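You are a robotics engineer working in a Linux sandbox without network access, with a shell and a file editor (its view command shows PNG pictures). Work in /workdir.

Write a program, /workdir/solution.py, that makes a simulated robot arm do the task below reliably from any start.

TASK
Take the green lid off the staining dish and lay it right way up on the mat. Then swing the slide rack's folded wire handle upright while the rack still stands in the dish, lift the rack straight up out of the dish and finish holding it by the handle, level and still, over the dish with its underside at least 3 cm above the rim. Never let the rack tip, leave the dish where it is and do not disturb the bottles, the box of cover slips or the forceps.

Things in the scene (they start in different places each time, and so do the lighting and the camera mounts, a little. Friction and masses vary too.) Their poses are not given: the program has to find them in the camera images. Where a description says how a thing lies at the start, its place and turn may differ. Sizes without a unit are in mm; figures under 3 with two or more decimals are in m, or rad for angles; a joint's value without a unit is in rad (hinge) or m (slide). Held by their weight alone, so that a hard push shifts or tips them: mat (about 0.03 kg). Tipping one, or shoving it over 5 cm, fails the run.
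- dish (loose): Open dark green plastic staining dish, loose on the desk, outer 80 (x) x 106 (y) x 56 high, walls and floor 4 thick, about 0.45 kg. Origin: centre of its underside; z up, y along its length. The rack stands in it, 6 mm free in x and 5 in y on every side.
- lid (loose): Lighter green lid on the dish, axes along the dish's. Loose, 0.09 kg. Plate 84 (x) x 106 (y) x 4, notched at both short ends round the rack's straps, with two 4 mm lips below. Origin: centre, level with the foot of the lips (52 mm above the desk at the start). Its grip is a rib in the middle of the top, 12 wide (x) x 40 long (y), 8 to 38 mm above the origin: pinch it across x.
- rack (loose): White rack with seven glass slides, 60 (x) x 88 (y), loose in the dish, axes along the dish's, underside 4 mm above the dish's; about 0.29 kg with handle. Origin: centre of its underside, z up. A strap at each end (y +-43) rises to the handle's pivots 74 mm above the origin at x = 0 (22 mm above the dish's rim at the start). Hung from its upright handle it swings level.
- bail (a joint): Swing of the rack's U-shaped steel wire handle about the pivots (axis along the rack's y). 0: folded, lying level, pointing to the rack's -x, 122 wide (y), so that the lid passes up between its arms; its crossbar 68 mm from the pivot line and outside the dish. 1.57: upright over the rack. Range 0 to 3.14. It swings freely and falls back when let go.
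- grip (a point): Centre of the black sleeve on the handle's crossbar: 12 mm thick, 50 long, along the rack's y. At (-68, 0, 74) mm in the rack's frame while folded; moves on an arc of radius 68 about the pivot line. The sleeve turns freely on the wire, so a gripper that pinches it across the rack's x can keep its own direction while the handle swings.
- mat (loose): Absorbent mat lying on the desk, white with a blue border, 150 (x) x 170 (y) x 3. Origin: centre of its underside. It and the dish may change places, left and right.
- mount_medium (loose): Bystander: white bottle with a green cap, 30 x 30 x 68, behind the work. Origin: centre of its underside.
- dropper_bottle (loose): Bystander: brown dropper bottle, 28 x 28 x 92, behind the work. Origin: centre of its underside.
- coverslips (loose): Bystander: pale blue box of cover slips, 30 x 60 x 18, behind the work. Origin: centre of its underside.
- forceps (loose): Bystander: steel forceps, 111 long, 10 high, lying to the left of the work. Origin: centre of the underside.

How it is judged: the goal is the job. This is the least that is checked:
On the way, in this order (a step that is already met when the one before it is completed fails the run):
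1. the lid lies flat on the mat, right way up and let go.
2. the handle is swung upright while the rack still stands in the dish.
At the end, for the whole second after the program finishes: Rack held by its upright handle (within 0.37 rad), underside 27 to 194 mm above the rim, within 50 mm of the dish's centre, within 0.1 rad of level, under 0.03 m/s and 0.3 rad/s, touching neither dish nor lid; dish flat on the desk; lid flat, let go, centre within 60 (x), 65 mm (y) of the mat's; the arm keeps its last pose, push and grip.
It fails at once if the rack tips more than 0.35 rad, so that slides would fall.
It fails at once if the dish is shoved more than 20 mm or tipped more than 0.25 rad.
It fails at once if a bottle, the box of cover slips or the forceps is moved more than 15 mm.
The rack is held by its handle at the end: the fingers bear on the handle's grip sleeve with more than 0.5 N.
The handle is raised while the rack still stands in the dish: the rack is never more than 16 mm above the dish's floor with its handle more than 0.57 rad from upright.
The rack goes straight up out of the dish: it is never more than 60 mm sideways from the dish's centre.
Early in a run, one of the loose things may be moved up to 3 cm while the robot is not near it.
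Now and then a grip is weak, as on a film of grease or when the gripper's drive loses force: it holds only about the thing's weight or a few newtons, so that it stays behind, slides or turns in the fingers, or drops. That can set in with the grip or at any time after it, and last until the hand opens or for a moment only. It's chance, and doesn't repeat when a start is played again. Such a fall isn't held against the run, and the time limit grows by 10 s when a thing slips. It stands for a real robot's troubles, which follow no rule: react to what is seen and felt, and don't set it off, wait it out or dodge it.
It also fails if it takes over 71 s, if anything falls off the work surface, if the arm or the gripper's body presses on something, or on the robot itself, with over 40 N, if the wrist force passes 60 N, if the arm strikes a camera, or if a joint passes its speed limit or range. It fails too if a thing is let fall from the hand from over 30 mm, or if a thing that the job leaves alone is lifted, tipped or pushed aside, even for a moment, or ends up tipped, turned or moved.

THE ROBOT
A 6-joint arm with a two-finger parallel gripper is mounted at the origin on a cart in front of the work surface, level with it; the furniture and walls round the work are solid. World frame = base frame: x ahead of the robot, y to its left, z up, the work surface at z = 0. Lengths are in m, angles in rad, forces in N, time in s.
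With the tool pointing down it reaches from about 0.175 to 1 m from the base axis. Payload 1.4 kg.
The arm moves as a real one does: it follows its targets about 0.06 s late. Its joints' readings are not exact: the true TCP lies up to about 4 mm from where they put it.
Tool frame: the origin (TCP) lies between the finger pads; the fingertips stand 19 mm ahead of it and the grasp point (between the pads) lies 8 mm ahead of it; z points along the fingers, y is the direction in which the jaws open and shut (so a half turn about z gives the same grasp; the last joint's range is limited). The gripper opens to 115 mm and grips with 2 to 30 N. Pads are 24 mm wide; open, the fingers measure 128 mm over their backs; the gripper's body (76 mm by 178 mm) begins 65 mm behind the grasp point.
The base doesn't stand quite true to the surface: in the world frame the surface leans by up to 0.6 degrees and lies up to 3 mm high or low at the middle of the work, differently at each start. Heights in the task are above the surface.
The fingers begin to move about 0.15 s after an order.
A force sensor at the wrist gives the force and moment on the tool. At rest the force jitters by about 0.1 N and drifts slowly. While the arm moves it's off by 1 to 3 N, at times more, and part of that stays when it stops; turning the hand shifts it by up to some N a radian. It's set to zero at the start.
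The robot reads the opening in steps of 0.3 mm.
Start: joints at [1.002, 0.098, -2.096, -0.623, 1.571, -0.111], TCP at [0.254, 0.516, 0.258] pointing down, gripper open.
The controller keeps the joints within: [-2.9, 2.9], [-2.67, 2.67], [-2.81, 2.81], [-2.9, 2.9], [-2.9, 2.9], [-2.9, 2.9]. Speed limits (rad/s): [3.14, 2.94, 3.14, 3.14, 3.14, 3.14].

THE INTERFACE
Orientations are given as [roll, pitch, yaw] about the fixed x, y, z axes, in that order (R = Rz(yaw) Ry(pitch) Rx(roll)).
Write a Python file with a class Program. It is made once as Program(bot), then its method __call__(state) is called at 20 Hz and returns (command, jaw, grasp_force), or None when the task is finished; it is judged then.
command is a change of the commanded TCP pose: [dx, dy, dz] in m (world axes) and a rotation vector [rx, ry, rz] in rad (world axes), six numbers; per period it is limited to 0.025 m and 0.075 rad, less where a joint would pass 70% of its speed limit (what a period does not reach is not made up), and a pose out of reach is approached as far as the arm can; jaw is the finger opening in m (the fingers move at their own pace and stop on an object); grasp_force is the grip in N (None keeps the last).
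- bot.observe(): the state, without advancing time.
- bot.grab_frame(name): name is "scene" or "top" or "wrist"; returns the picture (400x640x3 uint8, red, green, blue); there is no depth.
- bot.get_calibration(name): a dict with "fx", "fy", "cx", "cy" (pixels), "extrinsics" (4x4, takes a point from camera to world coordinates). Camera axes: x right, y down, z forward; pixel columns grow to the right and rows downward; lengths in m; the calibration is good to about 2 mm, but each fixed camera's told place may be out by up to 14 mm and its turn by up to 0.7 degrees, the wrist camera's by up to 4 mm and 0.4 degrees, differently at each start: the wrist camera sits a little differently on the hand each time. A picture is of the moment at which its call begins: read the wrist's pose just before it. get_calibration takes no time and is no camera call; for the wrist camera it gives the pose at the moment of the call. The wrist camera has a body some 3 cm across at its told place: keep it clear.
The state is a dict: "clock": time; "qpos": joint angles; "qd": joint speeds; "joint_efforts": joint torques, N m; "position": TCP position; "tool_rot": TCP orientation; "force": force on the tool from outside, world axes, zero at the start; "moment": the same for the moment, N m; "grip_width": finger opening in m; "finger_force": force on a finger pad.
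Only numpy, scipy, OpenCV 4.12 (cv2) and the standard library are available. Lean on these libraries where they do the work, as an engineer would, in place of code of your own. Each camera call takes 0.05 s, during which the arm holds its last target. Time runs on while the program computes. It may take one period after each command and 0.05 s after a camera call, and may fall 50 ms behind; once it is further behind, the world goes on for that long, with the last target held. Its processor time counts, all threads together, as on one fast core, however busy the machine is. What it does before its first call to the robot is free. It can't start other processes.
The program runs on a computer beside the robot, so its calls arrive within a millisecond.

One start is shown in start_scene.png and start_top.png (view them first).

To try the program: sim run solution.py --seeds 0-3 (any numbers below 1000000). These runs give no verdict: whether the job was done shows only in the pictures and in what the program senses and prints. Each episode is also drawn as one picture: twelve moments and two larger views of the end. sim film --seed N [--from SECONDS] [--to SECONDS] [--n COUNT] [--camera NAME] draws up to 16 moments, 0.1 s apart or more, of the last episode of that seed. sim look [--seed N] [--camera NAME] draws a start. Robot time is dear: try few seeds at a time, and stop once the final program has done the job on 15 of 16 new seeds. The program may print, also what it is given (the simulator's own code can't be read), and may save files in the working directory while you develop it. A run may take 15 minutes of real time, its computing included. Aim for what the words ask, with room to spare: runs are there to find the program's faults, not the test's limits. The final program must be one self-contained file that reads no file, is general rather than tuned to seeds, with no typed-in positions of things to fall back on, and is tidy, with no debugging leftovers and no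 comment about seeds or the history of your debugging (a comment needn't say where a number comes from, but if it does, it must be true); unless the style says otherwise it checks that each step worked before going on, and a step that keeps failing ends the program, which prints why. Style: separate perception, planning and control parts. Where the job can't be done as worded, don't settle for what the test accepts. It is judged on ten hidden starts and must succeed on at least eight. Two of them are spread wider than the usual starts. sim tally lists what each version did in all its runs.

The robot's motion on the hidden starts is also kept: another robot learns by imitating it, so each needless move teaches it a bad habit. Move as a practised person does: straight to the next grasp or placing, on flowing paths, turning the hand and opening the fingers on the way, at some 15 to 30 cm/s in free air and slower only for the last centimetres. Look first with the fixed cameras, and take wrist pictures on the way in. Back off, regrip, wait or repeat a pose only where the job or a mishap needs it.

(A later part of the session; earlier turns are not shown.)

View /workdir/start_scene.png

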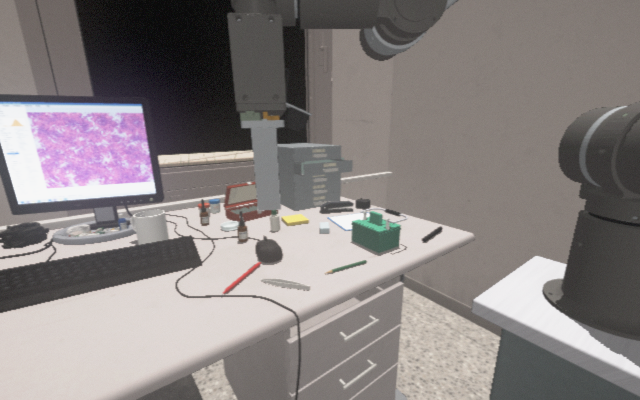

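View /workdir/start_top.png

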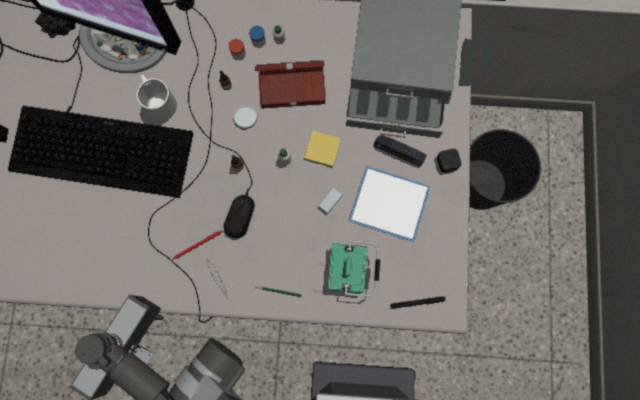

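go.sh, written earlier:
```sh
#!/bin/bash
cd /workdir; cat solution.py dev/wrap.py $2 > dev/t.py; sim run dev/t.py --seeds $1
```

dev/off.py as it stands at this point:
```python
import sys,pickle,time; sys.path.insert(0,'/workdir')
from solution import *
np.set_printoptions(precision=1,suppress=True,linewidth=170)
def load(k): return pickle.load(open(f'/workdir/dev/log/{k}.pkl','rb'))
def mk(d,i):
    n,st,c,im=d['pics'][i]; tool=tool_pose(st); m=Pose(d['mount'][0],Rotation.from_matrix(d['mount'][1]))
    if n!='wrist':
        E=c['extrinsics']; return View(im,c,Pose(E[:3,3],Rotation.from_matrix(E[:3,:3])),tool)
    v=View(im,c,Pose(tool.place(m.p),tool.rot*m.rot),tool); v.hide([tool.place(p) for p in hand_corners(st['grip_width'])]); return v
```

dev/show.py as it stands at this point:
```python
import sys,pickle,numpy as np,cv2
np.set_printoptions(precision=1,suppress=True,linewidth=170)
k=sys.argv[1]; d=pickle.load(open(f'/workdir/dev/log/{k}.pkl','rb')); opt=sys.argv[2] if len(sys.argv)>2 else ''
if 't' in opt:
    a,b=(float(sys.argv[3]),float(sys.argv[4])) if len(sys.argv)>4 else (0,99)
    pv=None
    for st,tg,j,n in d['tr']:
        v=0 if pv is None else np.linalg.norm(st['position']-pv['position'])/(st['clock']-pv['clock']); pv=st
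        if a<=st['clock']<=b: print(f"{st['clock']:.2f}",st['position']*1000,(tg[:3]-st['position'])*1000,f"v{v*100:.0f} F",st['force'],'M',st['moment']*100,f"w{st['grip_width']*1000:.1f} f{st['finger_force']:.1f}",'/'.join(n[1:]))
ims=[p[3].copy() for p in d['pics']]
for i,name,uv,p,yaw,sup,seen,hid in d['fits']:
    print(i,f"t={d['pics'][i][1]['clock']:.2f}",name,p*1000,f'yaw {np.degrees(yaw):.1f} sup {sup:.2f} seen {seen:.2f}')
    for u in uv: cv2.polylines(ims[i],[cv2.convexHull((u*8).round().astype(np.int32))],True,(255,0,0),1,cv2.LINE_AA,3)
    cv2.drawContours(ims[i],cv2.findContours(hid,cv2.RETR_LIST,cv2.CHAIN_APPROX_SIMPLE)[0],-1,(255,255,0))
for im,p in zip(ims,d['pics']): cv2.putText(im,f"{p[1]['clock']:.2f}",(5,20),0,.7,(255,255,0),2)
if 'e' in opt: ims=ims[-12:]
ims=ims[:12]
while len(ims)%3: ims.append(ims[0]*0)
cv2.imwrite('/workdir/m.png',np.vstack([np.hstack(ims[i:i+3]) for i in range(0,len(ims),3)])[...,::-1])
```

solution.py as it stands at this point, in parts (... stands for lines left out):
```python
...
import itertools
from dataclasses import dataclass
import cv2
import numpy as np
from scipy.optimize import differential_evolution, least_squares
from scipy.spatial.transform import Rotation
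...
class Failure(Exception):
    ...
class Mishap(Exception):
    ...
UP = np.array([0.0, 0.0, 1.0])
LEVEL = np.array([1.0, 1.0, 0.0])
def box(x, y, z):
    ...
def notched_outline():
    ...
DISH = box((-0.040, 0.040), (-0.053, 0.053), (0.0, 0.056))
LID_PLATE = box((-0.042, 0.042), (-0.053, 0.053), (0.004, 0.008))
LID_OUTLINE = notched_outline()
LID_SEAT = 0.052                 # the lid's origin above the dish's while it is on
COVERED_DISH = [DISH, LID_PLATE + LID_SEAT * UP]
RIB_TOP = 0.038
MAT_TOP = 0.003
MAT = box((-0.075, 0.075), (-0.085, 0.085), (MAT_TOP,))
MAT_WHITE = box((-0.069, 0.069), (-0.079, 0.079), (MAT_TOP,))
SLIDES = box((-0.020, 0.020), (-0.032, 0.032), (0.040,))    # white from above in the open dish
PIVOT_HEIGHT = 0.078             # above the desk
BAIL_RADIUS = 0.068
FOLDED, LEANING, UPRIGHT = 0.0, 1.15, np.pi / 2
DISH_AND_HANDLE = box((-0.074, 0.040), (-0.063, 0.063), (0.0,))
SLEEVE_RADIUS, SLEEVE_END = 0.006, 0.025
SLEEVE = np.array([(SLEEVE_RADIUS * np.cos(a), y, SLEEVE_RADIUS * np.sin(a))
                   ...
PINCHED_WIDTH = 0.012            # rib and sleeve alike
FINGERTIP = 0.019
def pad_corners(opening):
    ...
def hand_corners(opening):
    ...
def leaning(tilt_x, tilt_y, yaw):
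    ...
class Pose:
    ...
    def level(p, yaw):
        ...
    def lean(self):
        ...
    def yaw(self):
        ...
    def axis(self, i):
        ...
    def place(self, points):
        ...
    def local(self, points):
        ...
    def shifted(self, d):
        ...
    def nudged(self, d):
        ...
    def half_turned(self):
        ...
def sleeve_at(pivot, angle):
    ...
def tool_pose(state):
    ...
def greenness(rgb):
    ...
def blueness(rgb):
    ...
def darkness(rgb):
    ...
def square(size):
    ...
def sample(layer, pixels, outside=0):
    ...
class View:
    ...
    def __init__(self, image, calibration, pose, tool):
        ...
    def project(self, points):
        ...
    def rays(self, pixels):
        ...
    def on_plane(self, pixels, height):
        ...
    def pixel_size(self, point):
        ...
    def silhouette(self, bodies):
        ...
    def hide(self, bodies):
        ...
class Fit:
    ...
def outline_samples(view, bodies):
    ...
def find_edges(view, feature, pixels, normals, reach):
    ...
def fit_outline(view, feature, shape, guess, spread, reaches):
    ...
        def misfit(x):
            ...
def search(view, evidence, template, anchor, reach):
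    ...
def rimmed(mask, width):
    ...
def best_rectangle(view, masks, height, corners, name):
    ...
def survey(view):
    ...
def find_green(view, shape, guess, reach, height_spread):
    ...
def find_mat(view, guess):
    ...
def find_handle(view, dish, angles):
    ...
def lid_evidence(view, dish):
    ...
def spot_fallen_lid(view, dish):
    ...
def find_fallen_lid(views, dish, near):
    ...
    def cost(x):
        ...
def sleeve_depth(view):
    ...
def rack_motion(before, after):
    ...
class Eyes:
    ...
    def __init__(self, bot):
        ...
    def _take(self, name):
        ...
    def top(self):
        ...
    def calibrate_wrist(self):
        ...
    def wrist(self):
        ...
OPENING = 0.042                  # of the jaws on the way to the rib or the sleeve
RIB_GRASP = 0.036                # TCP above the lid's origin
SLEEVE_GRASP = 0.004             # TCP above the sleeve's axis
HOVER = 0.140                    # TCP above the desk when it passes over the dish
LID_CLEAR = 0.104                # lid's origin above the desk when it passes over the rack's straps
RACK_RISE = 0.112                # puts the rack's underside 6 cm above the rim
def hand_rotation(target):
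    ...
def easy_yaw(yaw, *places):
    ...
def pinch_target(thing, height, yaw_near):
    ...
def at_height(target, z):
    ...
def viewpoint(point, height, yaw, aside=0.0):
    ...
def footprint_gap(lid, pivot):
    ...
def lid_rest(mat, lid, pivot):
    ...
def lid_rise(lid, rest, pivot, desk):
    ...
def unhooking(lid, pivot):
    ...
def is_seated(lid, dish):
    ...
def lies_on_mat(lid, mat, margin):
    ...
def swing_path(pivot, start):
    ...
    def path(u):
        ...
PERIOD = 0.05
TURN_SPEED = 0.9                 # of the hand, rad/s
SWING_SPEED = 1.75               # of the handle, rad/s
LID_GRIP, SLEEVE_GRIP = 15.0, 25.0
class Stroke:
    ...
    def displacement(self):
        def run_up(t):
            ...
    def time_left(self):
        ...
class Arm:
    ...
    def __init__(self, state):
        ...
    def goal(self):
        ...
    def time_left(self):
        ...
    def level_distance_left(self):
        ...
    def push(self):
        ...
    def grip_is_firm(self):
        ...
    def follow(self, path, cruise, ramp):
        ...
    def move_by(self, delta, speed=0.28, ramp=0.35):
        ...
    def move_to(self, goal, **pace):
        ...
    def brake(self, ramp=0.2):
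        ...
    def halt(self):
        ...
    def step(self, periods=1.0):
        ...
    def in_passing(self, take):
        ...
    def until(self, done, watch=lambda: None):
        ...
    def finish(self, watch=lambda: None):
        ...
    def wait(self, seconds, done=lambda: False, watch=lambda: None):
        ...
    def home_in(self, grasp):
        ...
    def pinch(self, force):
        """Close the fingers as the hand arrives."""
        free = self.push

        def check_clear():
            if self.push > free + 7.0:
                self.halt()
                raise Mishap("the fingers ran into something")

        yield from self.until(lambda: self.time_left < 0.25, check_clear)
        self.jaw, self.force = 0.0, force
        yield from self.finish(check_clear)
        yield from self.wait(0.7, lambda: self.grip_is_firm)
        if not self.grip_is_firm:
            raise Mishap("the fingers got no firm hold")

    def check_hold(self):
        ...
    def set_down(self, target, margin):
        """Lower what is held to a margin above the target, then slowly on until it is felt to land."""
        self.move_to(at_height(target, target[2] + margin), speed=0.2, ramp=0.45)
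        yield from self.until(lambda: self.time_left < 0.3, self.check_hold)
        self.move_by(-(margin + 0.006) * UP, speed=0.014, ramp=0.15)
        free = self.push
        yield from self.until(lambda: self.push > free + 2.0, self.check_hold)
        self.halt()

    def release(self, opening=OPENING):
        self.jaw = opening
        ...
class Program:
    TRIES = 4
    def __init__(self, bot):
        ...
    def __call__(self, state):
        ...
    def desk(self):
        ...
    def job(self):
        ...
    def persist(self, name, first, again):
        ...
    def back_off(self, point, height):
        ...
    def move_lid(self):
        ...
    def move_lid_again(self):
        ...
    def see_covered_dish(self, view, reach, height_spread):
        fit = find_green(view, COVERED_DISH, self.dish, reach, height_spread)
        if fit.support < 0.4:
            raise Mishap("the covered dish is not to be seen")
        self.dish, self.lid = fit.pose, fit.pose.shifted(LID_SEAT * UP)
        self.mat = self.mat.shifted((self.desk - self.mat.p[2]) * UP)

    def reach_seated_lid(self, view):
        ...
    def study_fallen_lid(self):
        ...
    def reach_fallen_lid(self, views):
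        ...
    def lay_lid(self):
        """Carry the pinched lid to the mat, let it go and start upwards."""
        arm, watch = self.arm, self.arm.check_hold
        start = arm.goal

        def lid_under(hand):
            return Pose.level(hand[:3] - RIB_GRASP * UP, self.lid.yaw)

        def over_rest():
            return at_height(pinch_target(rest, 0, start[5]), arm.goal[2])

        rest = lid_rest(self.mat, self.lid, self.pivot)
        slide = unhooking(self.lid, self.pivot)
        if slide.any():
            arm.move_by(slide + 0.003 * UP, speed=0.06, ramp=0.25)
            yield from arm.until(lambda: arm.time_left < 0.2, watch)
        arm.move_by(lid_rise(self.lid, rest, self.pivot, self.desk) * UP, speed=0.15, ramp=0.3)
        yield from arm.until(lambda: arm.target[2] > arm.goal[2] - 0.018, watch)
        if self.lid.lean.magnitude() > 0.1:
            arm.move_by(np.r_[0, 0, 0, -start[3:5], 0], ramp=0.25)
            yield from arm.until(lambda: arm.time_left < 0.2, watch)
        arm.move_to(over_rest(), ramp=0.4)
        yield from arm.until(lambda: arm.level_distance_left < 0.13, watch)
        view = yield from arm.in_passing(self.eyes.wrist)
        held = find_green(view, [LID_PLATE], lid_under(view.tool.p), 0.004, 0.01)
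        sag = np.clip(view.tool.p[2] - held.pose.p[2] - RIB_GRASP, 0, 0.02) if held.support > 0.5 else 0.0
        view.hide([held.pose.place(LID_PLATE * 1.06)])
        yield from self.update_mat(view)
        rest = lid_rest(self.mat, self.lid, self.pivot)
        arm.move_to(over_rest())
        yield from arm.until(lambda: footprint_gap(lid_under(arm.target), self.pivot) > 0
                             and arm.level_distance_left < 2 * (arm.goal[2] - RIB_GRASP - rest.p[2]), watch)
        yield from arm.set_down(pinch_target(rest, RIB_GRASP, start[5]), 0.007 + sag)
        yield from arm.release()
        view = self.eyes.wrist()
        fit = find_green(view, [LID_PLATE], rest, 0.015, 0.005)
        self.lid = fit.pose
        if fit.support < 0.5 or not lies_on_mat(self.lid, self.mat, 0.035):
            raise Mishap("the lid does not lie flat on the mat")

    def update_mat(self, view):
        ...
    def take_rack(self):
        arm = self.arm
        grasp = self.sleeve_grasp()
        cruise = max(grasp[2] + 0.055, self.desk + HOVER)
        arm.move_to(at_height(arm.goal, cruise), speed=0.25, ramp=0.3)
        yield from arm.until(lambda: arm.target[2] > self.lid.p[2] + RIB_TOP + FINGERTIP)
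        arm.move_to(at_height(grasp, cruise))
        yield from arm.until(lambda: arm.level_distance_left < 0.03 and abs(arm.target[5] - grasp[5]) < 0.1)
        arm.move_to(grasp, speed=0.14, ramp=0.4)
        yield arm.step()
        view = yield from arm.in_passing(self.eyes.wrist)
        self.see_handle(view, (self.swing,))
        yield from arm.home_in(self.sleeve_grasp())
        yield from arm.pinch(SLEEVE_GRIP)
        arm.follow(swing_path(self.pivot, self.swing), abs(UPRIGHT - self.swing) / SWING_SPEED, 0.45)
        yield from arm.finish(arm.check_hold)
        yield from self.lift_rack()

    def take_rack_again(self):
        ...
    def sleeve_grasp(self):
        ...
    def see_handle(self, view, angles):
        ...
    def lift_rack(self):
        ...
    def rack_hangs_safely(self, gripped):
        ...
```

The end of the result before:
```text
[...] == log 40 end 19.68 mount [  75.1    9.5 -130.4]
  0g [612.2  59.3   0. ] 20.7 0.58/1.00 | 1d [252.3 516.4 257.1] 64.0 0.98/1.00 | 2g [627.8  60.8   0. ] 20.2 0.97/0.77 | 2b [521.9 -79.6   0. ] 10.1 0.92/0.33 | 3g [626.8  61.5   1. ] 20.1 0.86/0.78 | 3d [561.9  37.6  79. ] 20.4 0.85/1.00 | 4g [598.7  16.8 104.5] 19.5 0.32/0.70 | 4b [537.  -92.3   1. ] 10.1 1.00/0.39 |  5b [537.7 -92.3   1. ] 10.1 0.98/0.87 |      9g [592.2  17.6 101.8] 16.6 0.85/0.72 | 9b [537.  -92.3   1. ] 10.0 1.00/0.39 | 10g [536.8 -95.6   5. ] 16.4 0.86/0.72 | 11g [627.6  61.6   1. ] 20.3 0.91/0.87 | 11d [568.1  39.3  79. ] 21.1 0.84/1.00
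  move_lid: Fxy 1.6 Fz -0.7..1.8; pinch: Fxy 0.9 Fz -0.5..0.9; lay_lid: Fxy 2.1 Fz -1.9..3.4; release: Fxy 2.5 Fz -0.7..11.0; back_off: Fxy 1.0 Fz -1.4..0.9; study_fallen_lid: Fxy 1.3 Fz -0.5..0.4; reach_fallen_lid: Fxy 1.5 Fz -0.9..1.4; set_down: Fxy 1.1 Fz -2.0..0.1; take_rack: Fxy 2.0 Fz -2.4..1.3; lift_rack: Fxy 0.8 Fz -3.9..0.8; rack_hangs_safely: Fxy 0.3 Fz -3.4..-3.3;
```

```bash
cd /workdir; python3 - <<'E'
s=open('solution.py').read()
def rep(a,b):
    global s
    assert s.count(a)==1,a
    s=s.replace(a,b)
rep('''        free = self.push
        yield from self.until(lambda: self.push > free + 2.0, self.check_hold)
        self.halt()
''','''        free = self.push
        while self.strokes and self.push < free + 2.0:
            free += 0.25 * (self.push - free)    # follows the sensor's drift but not a contact
            yield self.step()
            self.check_hold()
        self.halt()
''')
rep('''        self.lid = fit.pose
        if fit.support < 0.5 or not''','''        self.lid = fit.pose
        view.hide([self.lid.place(LID_PLATE)])
        self.mat = find_mat(view, self.mat) or self.mat
        if fit.support < 0.5 or not''')
rep('"""Carry the pinched lid to the mat, let it go and start upwards."""','"""Carry the pinched lid to the mat, let it go and check how it lies."""')
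open('solution.py','w').write(s)
E
(cd dev; python3 - <<'E'
from off import *
for k in range(15,41):
    d=load(k); F=d['fits']
    m=[f for f in F if f[1]=='blueness' and f[5]*f[6]>.33 and d['pics'][f[0]][0]=='wrist']
    l=[f for f in F if f[1]=='greenness' and d['pics'][f[0]][1]['position'][2]<.06]
    if not l or not m: continue
    v=mk(d,l[-1][0]); lid=Pose.level(l[-1][3],l[-1][4]); v.hide([lid.place(LID_PLATE)]); g=Pose.level(m[-1][3],m[-1][4]); t=time.process_time(); r=find_mat(v,g)
    print(k,None if r is None else ((r.p-g.p)[:2]*1000,(r.p-lid.p)[:2]*1000),round(time.process_time()-t,3),end=' ; ')
E
); dev/go.sh 30-31 | grep -v drawn; python3 - <<'E'
import pickle,numpy as np,cv2
im=np.full((800,1500,3),255,np.uint8)
for r,k in enumerate((41,42)):
    tr=pickle.load(open(f'/workdir/dev/log/{k}.pkl','rb'))['tr']; t=np.array([s[0]['clock'] for s in tr]); p=np.array([s[0]['position'] for s in tr]); f=np.array([s[0]['force'][2] for s in tr])
    v=np.linalg.norm(np.diff(p,axis=0),axis=1)/np.diff(t); y0=380+400*r
    for g in (0,.1,.2,.3): cv2.line(im,(0,int(y0-g*1000)),(1500,int(y0-g*1000)),(220,220,220))
    for x,y,c in ((t[1:],v,(0,0,255)),(t,p[:,2],(255,0,0)),(t,f/100+.05,(0,150,0))): cv2.polylines(im,[np.c_[x*125,y0-y*1000].astype(np.int32)],False,c,2)
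cv2.imwrite('/workdir/m.png',im)
E
```

View /workdir/m.png

```text
15 (array([-0.8, -0.5]), array([ -9.2, -13.8])) 0.012 ; 16 None 0.012 ; 18 (array([-2.2,  0.9]), array([-3.1,  1.2])) 0.01 ; 19 (array([-0.5, -0.1]), array([-0.1,  0.1])) 0.008 ; 20 (array([-2. ,  1.2]), array([-0.7,  0.3])) 0.009 ; 21 (array([-2.7, -2.5]), array([-7.2,  0.2])) 0.01 ; 22 None 0.011 ; 24 (array([-0.6,  0.4]), array([-1.5,  0.8])) 0.01 ; 25 (array([-0.8, -0.5]), array([-2.5, -0.7])) 0.008 ; 27 (array([-1.7, -1.5]), array([-4.3, -2.3])) 0.008 ; 28 (array([-3. , -3.3]), array([-6.4, -1.9])) 0.01 ; 30 (array([-0.6,  1.9]), array([-3.8,  1.3])) 0.009 ; 31 (array([-1.7, -2.1]), array([-4. , -2.8])) 0.009 ; 32 (array([-1.5,  4.7]), array([-1.5,  4.4])) 0.01 ; 33 (array([-3.2, -7.9]), array([-3.3, -9.3])) 0.009 ; 34 (array([-0.4,  0.9]), array([-0.8,  0.8])) 0.008 ; 35 (array([-1.7, -1.5]), array([-0.5, -2.9])) 0.01 ; 36 (array([-1.4, -0. ]), array([-0.1,  5.8])) 0.009 ; 37 (array([-1.2,  0.5]), array([3.3, 0.8])) 0.009 ; 38 (array([-0. , -2.5]), array([-0.2, -4.1])) 0.009 ; 39 (array([-0.3,  0. ]), array([-3.7,  0.9])) 0.008 ; 40 (array([-0.7, -0. ]), array([-0.4,  3.2])) 0.009 ; seed 30: ran (12.35 s)
  peaks (forces smoothed over 0.04 s; joint_speed as a share of its limit): {'wrist_N': 7.36, 'joint_speed': 0.25}
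  printed:
    Done: the lid lies on the mat and the rack hangs by its handle over the dish.
    log 42 d1.0 d1.2 d1.2 m0.47 d1.1 m0.19
seed 31: ran (12.65 s)
  peaks (forces smoothed over 0.04 s; joint_speed as a share of its limit): {'wrist_N': 7.57, 'joint_speed': 0.38}
  printed:
    Done: the lid lies on the mat and the rack hangs by its handle over the dish.
    log 41 d1.4 d1.5 d1.4 m0.13 d1.4 m0.12
2 run
```

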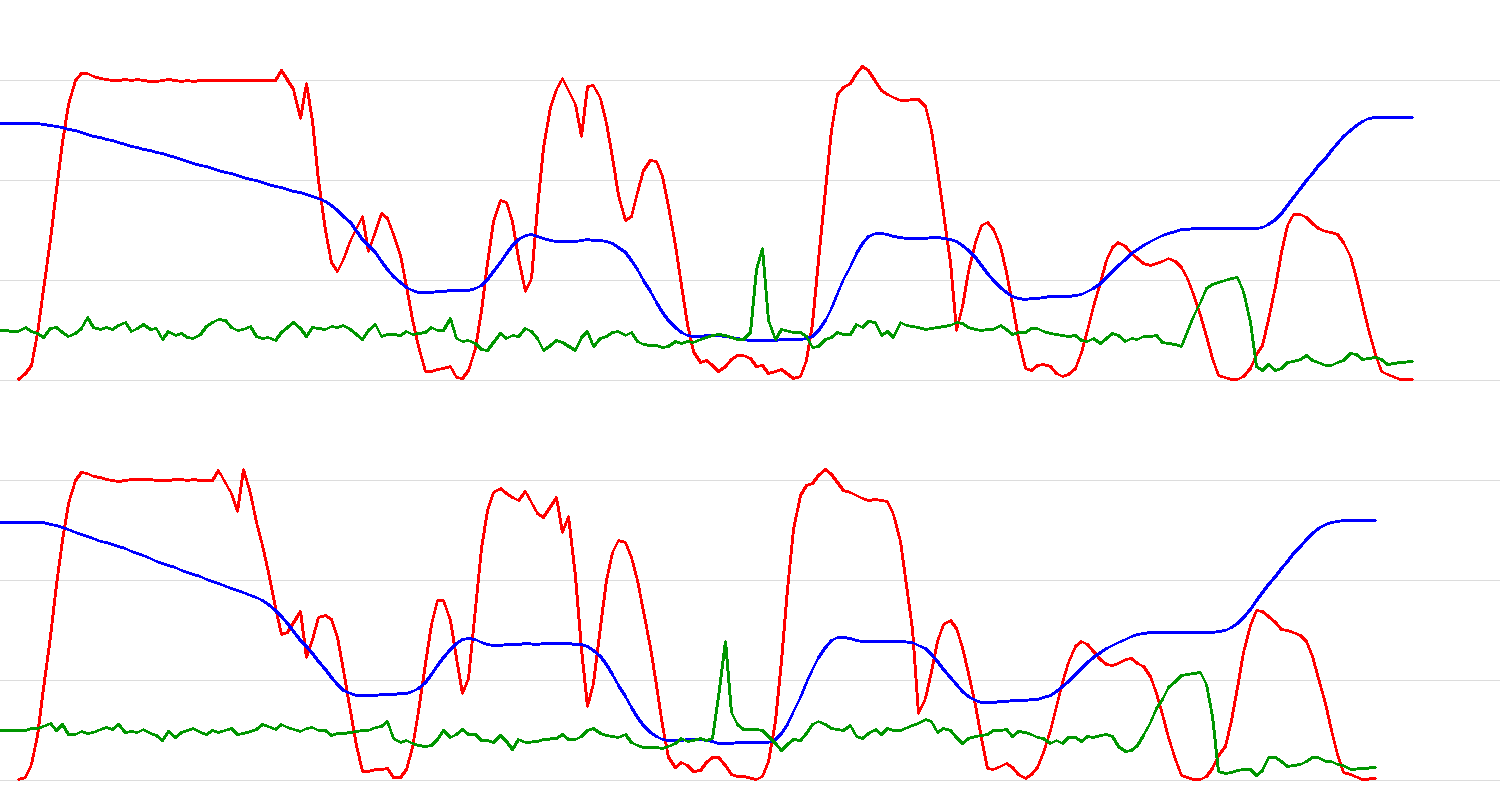

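```bash
cd /workdir; python3 - <<'E'
s=open('solution.py').read()
def rep(a,b):
    global s
    assert s.count(a)==1,a
    s=s.replace(a,b)
rep('''arm.level_distance_left < 0.03 and abs(arm.target[5] - grasp[5]) < 0.1)
        arm.move_to(grasp, speed=0.14, ramp=0.4)
        yield arm.step()
''','''arm.level_distance_left < 0.055 and abs(arm.target[5] - grasp[5]) < 0.1)
        arm.move_to(grasp, speed=0.14, ramp=0.4)
        yield from arm.until(lambda: arm.level_distance_left < 0.018)
''')
open('solution.py','w').write(s)
E
python3 -m pyflakes solution.py 2>&1 | head; awk 'length>120' solution.py; sed -n '/^# The job/,$p' solution.py; sim run solution.py --seeds 1000-1007 | grep -v drawn
```

```text
# The job
# ======================================================================================
class Program:
    TRIES = 4

    def __init__(self, bot):
        self.eyes = Eyes(bot)
        self.arm = Arm(bot.observe())
        self.surveyed_dish = self.surveyed_mat = None    # as the top camera saw them at the start
        self.dish = self.lid = self.mat = self.pivot = None
        self.swing = FOLDED
        self.yaw = None                                  # of the hand when its jaws are across the dish
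        self.steps = self.job()

    def __call__(self, state):
        self.arm.state = state
        try:
            return next(self.steps, None)
        except Failure as why:
            print(f"Stopped: {why}.")
            return None

    @property
    def desk(self):
        return self.dish.p[2]

    def job(self):
        self.dish, self.mat = self.surveyed_dish, self.surveyed_mat = survey(self.eyes.top())
        self.eyes.calibrate_wrist()
        self.lid = self.dish.shifted(LID_SEAT * UP)
        self.yaw = pinch_target(self.lid, 0, easy_yaw(self.arm.target[5], self.dish.p, self.mat.p))[5]
        yield from self.persist("laying the lid on the mat", self.move_lid, self.move_lid_again)
        yield from self.persist("lifting the rack", self.take_rack, self.take_rack_again)
        print("Done: the lid lies on the mat and the rack hangs by its handle over the dish.")

    def persist(self, name, first, again):
        for attempt in [first] + [again] * (self.TRIES - 1):
            try:
                return (yield from attempt())
            except Mishap as why:
                print(f"At {self.arm.state['clock']:.1f} s, while {name}: {why}.")
                self.arm.brake()
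        yield from self.arm.finish()
        raise Failure(f"{name} went wrong {self.TRIES} times")

    def back_off(self, point, height):
        """After a mishap: let go, rise clear and picture a point."""
        arm = self.arm
        yield from arm.release()
        goal = viewpoint(point, height, self.yaw)
        arm.move_by(max(goal[2] - arm.goal[2], 0) * UP, speed=0.2)
        yield from arm.until(lambda: arm.target[2] > goal[2] - 0.02)
        arm.move_to(goal)
        yield from arm.finish()
        return self.eyes.wrist()

    # ---- The lid ----
    def move_lid(self):
        arm = self.arm
        arm.jaw = OPENING
        arm.move_to(at_height(pinch_target(self.lid, 0, self.yaw), HOVER + 0.04), speed=0.3, ramp=0.45)
        yield from arm.until(lambda: arm.level_distance_left < 0.10)
        view = yield from arm.in_passing(self.eyes.wrist)
        self.see_covered_dish(view, 0.07, 0)
        grasp = pinch_target(self.lid, RIB_GRASP, self.yaw)
        arm.move_to(at_height(grasp, arm.goal[2]), ramp=0.2)
        arm.move_to(grasp, speed=0.15, ramp=0.45)
        yield arm.step()
        self.mat = find_mat(view, self.mat) or self.mat
        yield from arm.until(lambda: arm.target[2] < grasp[2] + 0.072)
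        view = yield from arm.in_passing(self.eyes.wrist)
        self.see_covered_dish(view, 0.04, 0.003)
        yield from arm.home_in(pinch_target(self.lid, RIB_GRASP, self.yaw))
        yield arm.step()
        self.pivot, _ = find_handle(view, self.dish, (FOLDED,))
        yield from arm.pinch(LID_GRIP)
        yield from self.lay_lid()

    def move_lid_again(self):
        arm = self.arm
        over_dish = np.linalg.norm((arm.goal[:3] - self.dish.p)[:2]) < 0.03
        view = yield from self.back_off((arm.goal[:3] * LEVEL + self.dish.p) / 2, 0.18 if over_dish else 0.24)
        if self.pivot is not None:    # the lid has been touched, so it may lie anywhere
            self.lid = find_fallen_lid([view], self.dish, spot_fallen_lid(view, self.dish))
        if not is_seated(self.lid, self.dish):
            self.mat = find_mat(view, self.mat) or self.mat
            views = yield from self.study_fallen_lid()
        if lies_on_mat(self.lid, self.mat, 0.055):
            return
        if is_seated(self.lid, self.dish):
            yield from self.reach_seated_lid(view)
        else:
            yield from self.reach_fallen_lid(views)
        yield from arm.pinch(LID_GRIP)
        yield from self.lay_lid()

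    def see_covered_dish(self, view, reach, height_spread):
        fit = find_green(view, COVERED_DISH, self.dish, reach, height_spread)
        if fit.support < 0.4:
            raise Mishap("the covered dish is not to be seen")
        self.dish, self.lid = fit.pose, fit.pose.shifted(LID_SEAT * UP)
        self.mat = self.mat.shifted((self.desk - self.mat.p[2]) * UP)

    def reach_seated_lid(self, view):
        arm = self.arm
        self.see_covered_dish(view, 0.05, 0.003 if self.pivot is None else 0)
        self.pivot, _ = find_handle(view, self.dish, (FOLDED,))
        grasp = pinch_target(self.lid, RIB_GRASP, self.yaw)
        arm.move_to(at_height(grasp, grasp[2] + 0.05), ramp=0.3)
        yield from arm.until(lambda: arm.time_left < 0.3)
        arm.move_to(grasp, speed=0.08, ramp=0.3)

    def study_fallen_lid(self):
        """Find a dropped lid's pose from pictures on both sides of it."""
        arm, near = self.arm, self.lid.p
        stations = [viewpoint(near, 0.17, self.yaw, aside) for aside in (-0.06, 0.06)]
        views = []
        for station in sorted(stations, key=lambda s: np.linalg.norm(s - arm.goal)):
            arm.move_to(station)
            yield from arm.finish()
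            views.append(self.eyes.wrist())
        self.lid = find_fallen_lid(views, self.dish, near)
        return views

    def reach_fallen_lid(self, views):
        arm = self.arm
        level = Pose.level(self.lid.p, self.lid.yaw)
        if self.lid.p[2] - self.desk > 0.018 and footprint_gap(level, self.pivot) > 0.005:
            raise Failure("the lid has fallen upside down, and this program cannot turn it over")
        yaw = easy_yaw(self.yaw, self.lid.p, self.mat.p)
        arm.move_to(pinch_target(self.lid, RIB_GRASP + 0.07, yaw), speed=0.2)
        yield from arm.finish()
        self.lid = find_fallen_lid(views + [self.eyes.wrist()], self.dish, self.lid.p)
        arm.move_to(pinch_target(self.lid, RIB_GRASP + 0.07, arm.goal[5]), ramp=0.2)
        yield from arm.until(lambda: arm.time_left < 0.2)
        arm.move_to(pinch_target(self.lid, RIB_GRASP, arm.goal[5]), speed=0.08, ramp=0.4)

    def lay_lid(self):
        """Carry the pinched lid to the mat, let it go and check how it lies."""
        arm, watch = self.arm, self.arm.check_hold
        start = arm.goal

        def lid_under(hand):
            return Pose.level(hand[:3] - RIB_GRASP * UP, self.lid.yaw)

        def over_rest():
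            return at_height(pinch_target(rest, 0, start[5]), arm.goal[2])

        rest = lid_rest(self.mat, self.lid, self.pivot)
        slide = unhooking(self.lid, self.pivot)
        if slide.any():
            arm.move_by(slide + 0.003 * UP, speed=0.06, ramp=0.25)
            yield from arm.until(lambda: arm.time_left < 0.2, watch)
        arm.move_by(lid_rise(self.lid, rest, self.pivot, self.desk) * UP, speed=0.15, ramp=0.3)
        yield from arm.until(lambda: arm.target[2] > arm.goal[2] - 0.018, watch)
        if self.lid.lean.magnitude() > 0.1:
            arm.move_by(np.r_[0, 0, 0, -start[3:5], 0], ramp=0.25)
            yield from arm.until(lambda: arm.time_left < 0.2, watch)
        arm.move_to(over_rest(), ramp=0.4)
        yield from arm.until(lambda: arm.level_distance_left < 0.13, watch)
        view = yield from arm.in_passing(self.eyes.wrist)
        held = find_green(view, [LID_PLATE], lid_under(view.tool.p), 0.004, 0.01)
        sag = np.clip(view.tool.p[2] - held.pose.p[2] - RIB_GRASP, 0, 0.02) if held.support > 0.5 else 0.0
        view.hide([held.pose.place(LID_PLATE * 1.06)])
        yield from self.update_mat(view)
        rest = lid_rest(self.mat, self.lid, self.pivot)
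        arm.move_to(over_rest())
        yield from arm.until(lambda: footprint_gap(lid_under(arm.target), self.pivot) > 0
                             and arm.level_distance_left < 2 * (arm.goal[2] - RIB_GRASP - rest.p[2]), watch)
        yield from arm.set_down(pinch_target(rest, RIB_GRASP, start[5]), 0.007 + sag)
        yield from arm.release()
        view = self.eyes.wrist()
        fit = find_green(view, [LID_PLATE], rest, 0.015, 0.005)
        self.lid = fit.pose
        view.hide([self.lid.place(LID_PLATE)])
        self.mat = find_mat(view, self.mat) or self.mat
        if fit.support < 0.5 or not lies_on_mat(self.lid, self.mat, 0.035):
            raise Mishap("the lid does not lie flat on the mat")

    def update_mat(self, view):
        """The mat may have been moved. Where the hand hides it from the wrist camera, look from above."""
        mat = find_mat(view, self.mat)
        if mat is None:
            view = yield from self.arm.in_passing(self.eyes.top)
            seen = find_mat(view, self.surveyed_mat)
            if seen and np.linalg.norm(seen.p - self.surveyed_mat.p) > 0.008:
                mat = seen.shifted(self.dish.p - self.surveyed_dish.p)
        self.mat = mat or self.mat

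    # ---- The rack ----
    def take_rack(self):
        arm = self.arm
        grasp = self.sleeve_grasp()
        cruise = max(grasp[2] + 0.055, self.desk + HOVER)
        arm.move_to(at_height(arm.goal, cruise), speed=0.25, ramp=0.3)
        yield from arm.until(lambda: arm.target[2] > self.lid.p[2] + RIB_TOP + FINGERTIP)
        arm.move_to(at_height(grasp, cruise))
        yield from arm.until(lambda: arm.level_distance_left < 0.055 and abs(arm.target[5] - grasp[5]) < 0.1)
        arm.move_to(grasp, speed=0.14, ramp=0.4)
        yield from arm.until(lambda: arm.level_distance_left < 0.018)
        view = yield from arm.in_passing(self.eyes.wrist)
        self.see_handle(view, (self.swing,))
        yield from arm.home_in(self.sleeve_grasp())
        yield from arm.pinch(SLEEVE_GRIP)
        arm.follow(swing_path(self.pivot, self.swing), abs(UPRIGHT - self.swing) / SWING_SPEED, 0.45)
        yield from arm.finish(arm.check_hold)
        yield from self.lift_rack()

    def take_rack_again(self):
        view = yield from self.back_off(self.dish.p, 0.21)
        self.see_handle(view, (FOLDED, LEANING, UPRIGHT))
        yield from self.take_rack()

    def sleeve_grasp(self):
        return pinch_target(sleeve_at(self.pivot, self.swing), SLEEVE_GRASP, self.yaw)

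    def see_handle(self, view, angles):
        fit = find_green(view, [DISH], self.dish, 0.04, 0)
        if fit.support < 0.35:
            raise Mishap("the open dish is not to be seen")
        self.dish = fit.pose
        self.pivot, self.swing = find_handle(view, self.dish, angles)

    def lift_rack(self):
        """Lift the rack by its upright handle. If the hold weakens, stand it down and grip afresh."""
        arm = self.arm
        standing = arm.goal
        for _ in range(self.TRIES):
            gripped = sleeve_depth(self.eyes.wrist())
            if arm.grip_is_firm:
                arm.move_by(RACK_RISE * UP, speed=0.15, ramp=0.55)
                yield from arm.until(lambda: not arm.grip_is_firm, arm.check_hold)
            if arm.grip_is_firm and (yield from self.rack_hangs_safely(gripped)):
                return
            print(f"At {arm.state['clock']:.1f} s the hold on the handle is weak: gripping it afresh.")
            arm.brake()
            view = yield from arm.in_passing(self.eyes.wrist)
            slid = np.clip(sleeve_depth(view) - gripped, 0, 0.015)
            yield from arm.set_down(standing, min(0.006 + slid, max(arm.goal[2] - standing[2], 0)))
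            yield from arm.release(2 * PINCHED_WIDTH)
            arm.move_to(standing, ramp=0.25)
            yield from arm.wait(0.2)
            yield from arm.pinch(SLEEVE_GRIP)
        raise Failure("the handle keeps slipping in the fingers")

    def rack_hangs_safely(self, gripped):
        """Watch the lifted rack until it is still; False if the sleeve is sliding out of the pads."""
        arm = self.arm
        view = self.eyes.wrist()
        first, calm = sleeve_depth(view), 0
        for _ in range(60):
            yield from arm.wait(PERIOD, watch=arm.check_hold)
            before, view = view, self.eyes.wrist()
            depth = sleeve_depth(view)
            if not arm.grip_is_firm or depth > gripped + 0.005 or depth > first + 0.0015:
                return False
            calm = calm + 1 if rack_motion(before, view) < 0.0006 else 0
            if calm == 2:
                return True
        raise Failure("the lifted rack does not come to rest")
seed 1000: ran (12.7 s)
  peaks (forces smoothed over 0.04 s; joint_speed as a share of its limit): {'wrist_N': 8.31, 'joint_speed': 0.21}
  printed:
    Done: the lid lies on the mat and the rack hangs by its handle over the dish.
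seed 1001: ran (12.05 s)
  peaks (forces smoothed over 0.04 s; joint_speed as a share of its limit): {'wrist_N': 9.19, 'joint_speed': 0.24}
  printed:
    Done: the lid lies on the mat and the rack hangs by its handle over the dish.
seed 1002: ran (12.1 s)
  peaks (forces smoothed over 0.04 s; joint_speed as a share of its limit): {'wrist_N': 7.99, 'joint_speed': 0.28}
  printed:
    Done: the lid lies on the mat and the rack hangs by its handle over the dish.
seed 1003: ran (11.75 s)
  peaks (forces smoothed over 0.04 s; joint_speed as a share of its limit): {'wrist_N': 7.86, 'joint_speed': 0.24}
  printed:
    Done: the lid lies on the mat and the rack hangs by its handle over the dish.
seed 1004: ran (11.95 s)
  peaks (forces smoothed over 0.04 s; joint_speed as a share of its limit): {'wrist_N': 9.51, 'joint_speed': 0.28}
  printed:
    Done: the lid lies on the mat and the rack hangs by its handle over the dish.
seed 1005: ran (12.45 s)
  peaks (forces smoothed over 0.04 s; joint_speed as a share of its limit): {'wrist_N': 6.99, 'joint_speed': 0.24}
  printed:
    Done: the lid lies on the mat and the rack hangs by its handle over the dish.
seed 1006: ran (13.0 s)
  peaks (forces smoothed over 0.04 s; joint_speed as a share of its limit): {'wrist_N': 3.81, 'joint_speed': 0.43}
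  printed:
    Done: the lid lies on the mat and the rack hangs by its handle over the dish.
seed 1007: ran (13.05 s)
  peaks (forces smoothed over 0.04 s; joint_speed as a share of its limit): {'wrist_N': 7.37, 'joint_speed': 0.29}
  printed:
    Done: the lid lies on the mat and the rack hangs by its handle over the dish.
8 run
```

```bash
cd /workdir; (cd dev; python3 - <<'E'
from off import *
o=[]
for k in range(1,43):
    F=load(k)['fits']; g=[f for f in F if f[0]==3 and f[1]=='greenness'][0]; s=[f for f in F if f[0]==3 and f[1]=='darkness'][0]
    lid=Pose.level(g[3]+LID_SEAT*UP,g[4]); pv=sleeve_at(Pose.level(s[3],s[4]),np.pi); o.append(np.linalg.norm(unhooking(lid,pv))*1000)
print(np.array(o))
E
); python3 - <<'E'
s=open('/workdir/solution.py').read()
a="        if slide.any():\n"
assert s.count(a)==1
s=s.replace(a,"        if slide.any() and not is_seated(self.lid, self.dish):\n")
open('/workdir/solution.py','w').write(s)
E
sim run solution.py --seeds 2000-2007 | grep -v drawn | grep -v printed;  sim run solution.py --seeds 2008-2015 | grep -v drawn | grep -v printed
```

```text
[0.  0.  0.  0.  0.  0.  0.  0.  0.  0.  0.  0.  0.  0.  0.  0.  0.  0.  0.  0.  0.3 0.  0.  0.  0.  0.  0.  0.  0.  0.  0.  0.  1.4 0.  0.  0.  0.  0.  0.  0.  0.  0. ]
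seed 2000: ran (14.75 s)
  peaks (forces smoothed over 0.04 s; joint_speed as a share of its limit): {'wrist_N': 32.67, 'joint_speed': 0.29}
    At 7.4 s, while lifting the rack: the fingers ran into something.
    At 9.3 s, while lifting the rack: the fingers ran into something.
    At 11.3 s, while lifting the rack: the fingers ran into something.
    At 13.2 s, while lifting the rack: the fingers ran into something.
    Stopped: lifting the rack went wrong 4 times.
seed 2001: ran (13.25 s)
  peaks (forces smoothed over 0.04 s; joint_speed as a share of its limit): {'wrist_N': 4.92, 'joint_speed': 0.4}
    Done: the lid lies on the mat and the rack hangs by its handle over the dish.
seed 2002: ran (13.25 s)
  peaks (forces smoothed over 0.04 s; joint_speed as a share of its limit): {'wrist_N': 9.46, 'joint_speed': 0.25}
    Done: the lid lies on the mat and the rack hangs by its handle over the dish.
seed 2003: ran (12.5 s)
  peaks (forces smoothed over 0.04 s; joint_speed as a share of its limit): {'wrist_N': 8.39, 'joint_speed': 0.25}
    Done: the lid lies on the mat and the rack hangs by its handle over the dish.
seed 2004: ran (11.9 s)
  peaks (forces smoothed over 0.04 s; joint_speed as a share of its limit): {'wrist_N': 7.65, 'joint_speed': 0.23}
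    Done: the lid lies on the mat and the rack hangs by its handle over the dish.
seed 2005: ran (12.1 s)
  peaks (forces smoothed over 0.04 s; joint_speed as a share of its limit): {'wrist_N': 8.03, 'joint_speed': 0.46}
    Done: the lid lies on the mat and the rack hangs by its handle over the dish.
seed 2006: ran (11.9 s)
  peaks (forces smoothed over 0.04 s; joint_speed as a share of its limit): {'wrist_N': 13.55, 'joint_speed': 0.31}
    Done: the lid lies on the mat and the rack hangs by its handle over the dish.
seed 2007: ran (12.2 s)
  peaks (forces smoothed over 0.04 s; joint_speed as a share of its limit): {'wrist_N': 9.6, 'joint_speed': 0.25}
    Done: the lid lies on the mat and the rack hangs by its handle over the dish.
8 run
seed 2008: ran (12.6 s)
  peaks (forces smoothed over 0.04 s; joint_speed as a share of its limit): {'wrist_N': 10.04, 'joint_speed': 0.47}
    Done: the lid lies on the mat and the rack hangs by its handle over the dish.
seed 2009: ran (12.25 s)
  peaks (forces smoothed over 0.04 s; joint_speed as a share of its limit): {'wrist_N': 9.11, 'joint_speed': 0.28}
    Done: the lid lies on the mat and the rack hangs by its handle over the dish.
seed 2010: ran (11.9 s)
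  peaks (forces smoothed over 0.04 s; joint_speed as a share of its limit): {'wrist_N': 11.69, 'joint_speed': 0.29}
    Done: the lid lies on the mat and the rack hangs by its handle over the dish.
seed 2011: ran (12.65 s)
  peaks (forces smoothed over 0.04 s; joint_speed as a share of its limit): {'wrist_N': 10.06, 'joint_speed': 0.41}
    Done: the lid lies on the mat and the rack hangs by its handle over the dish.
seed 2012: ran (12.0 s)
  peaks (forces smoothed over 0.04 s; joint_speed as a share of its limit): {'wrist_N': 8.75, 'joint_speed': 0.27}
    Done: the lid lies on the mat and the rack hangs by its handle over the dish.
seed 2013: ran (12.1 s)
  peaks (forces smoothed over 0.04 s; joint_speed as a share of its limit): {'wrist_N': 9.07, 'joint_speed': 0.24}
    Done: the lid lies on the mat and the rack hangs by its handle over the dish.
seed 2014: ran (12.65 s)
  peaks (forces smoothed over 0.04 s; joint_speed as a share of its limit): {'wrist_N': 3.74, 'joint_speed': 0.24}
    Done: the lid lies on the mat and the rack hangs by its handle over the dish.
seed 2015: ran (12.3 s)
  peaks (forces smoothed over 0.04 s; joint_speed as a share of its limit): {'wrist_N': 9.5, 'joint_speed': 0.38}
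    Done: the lid lies on the mat and the rack hangs by its handle over the dish.
8 run
```

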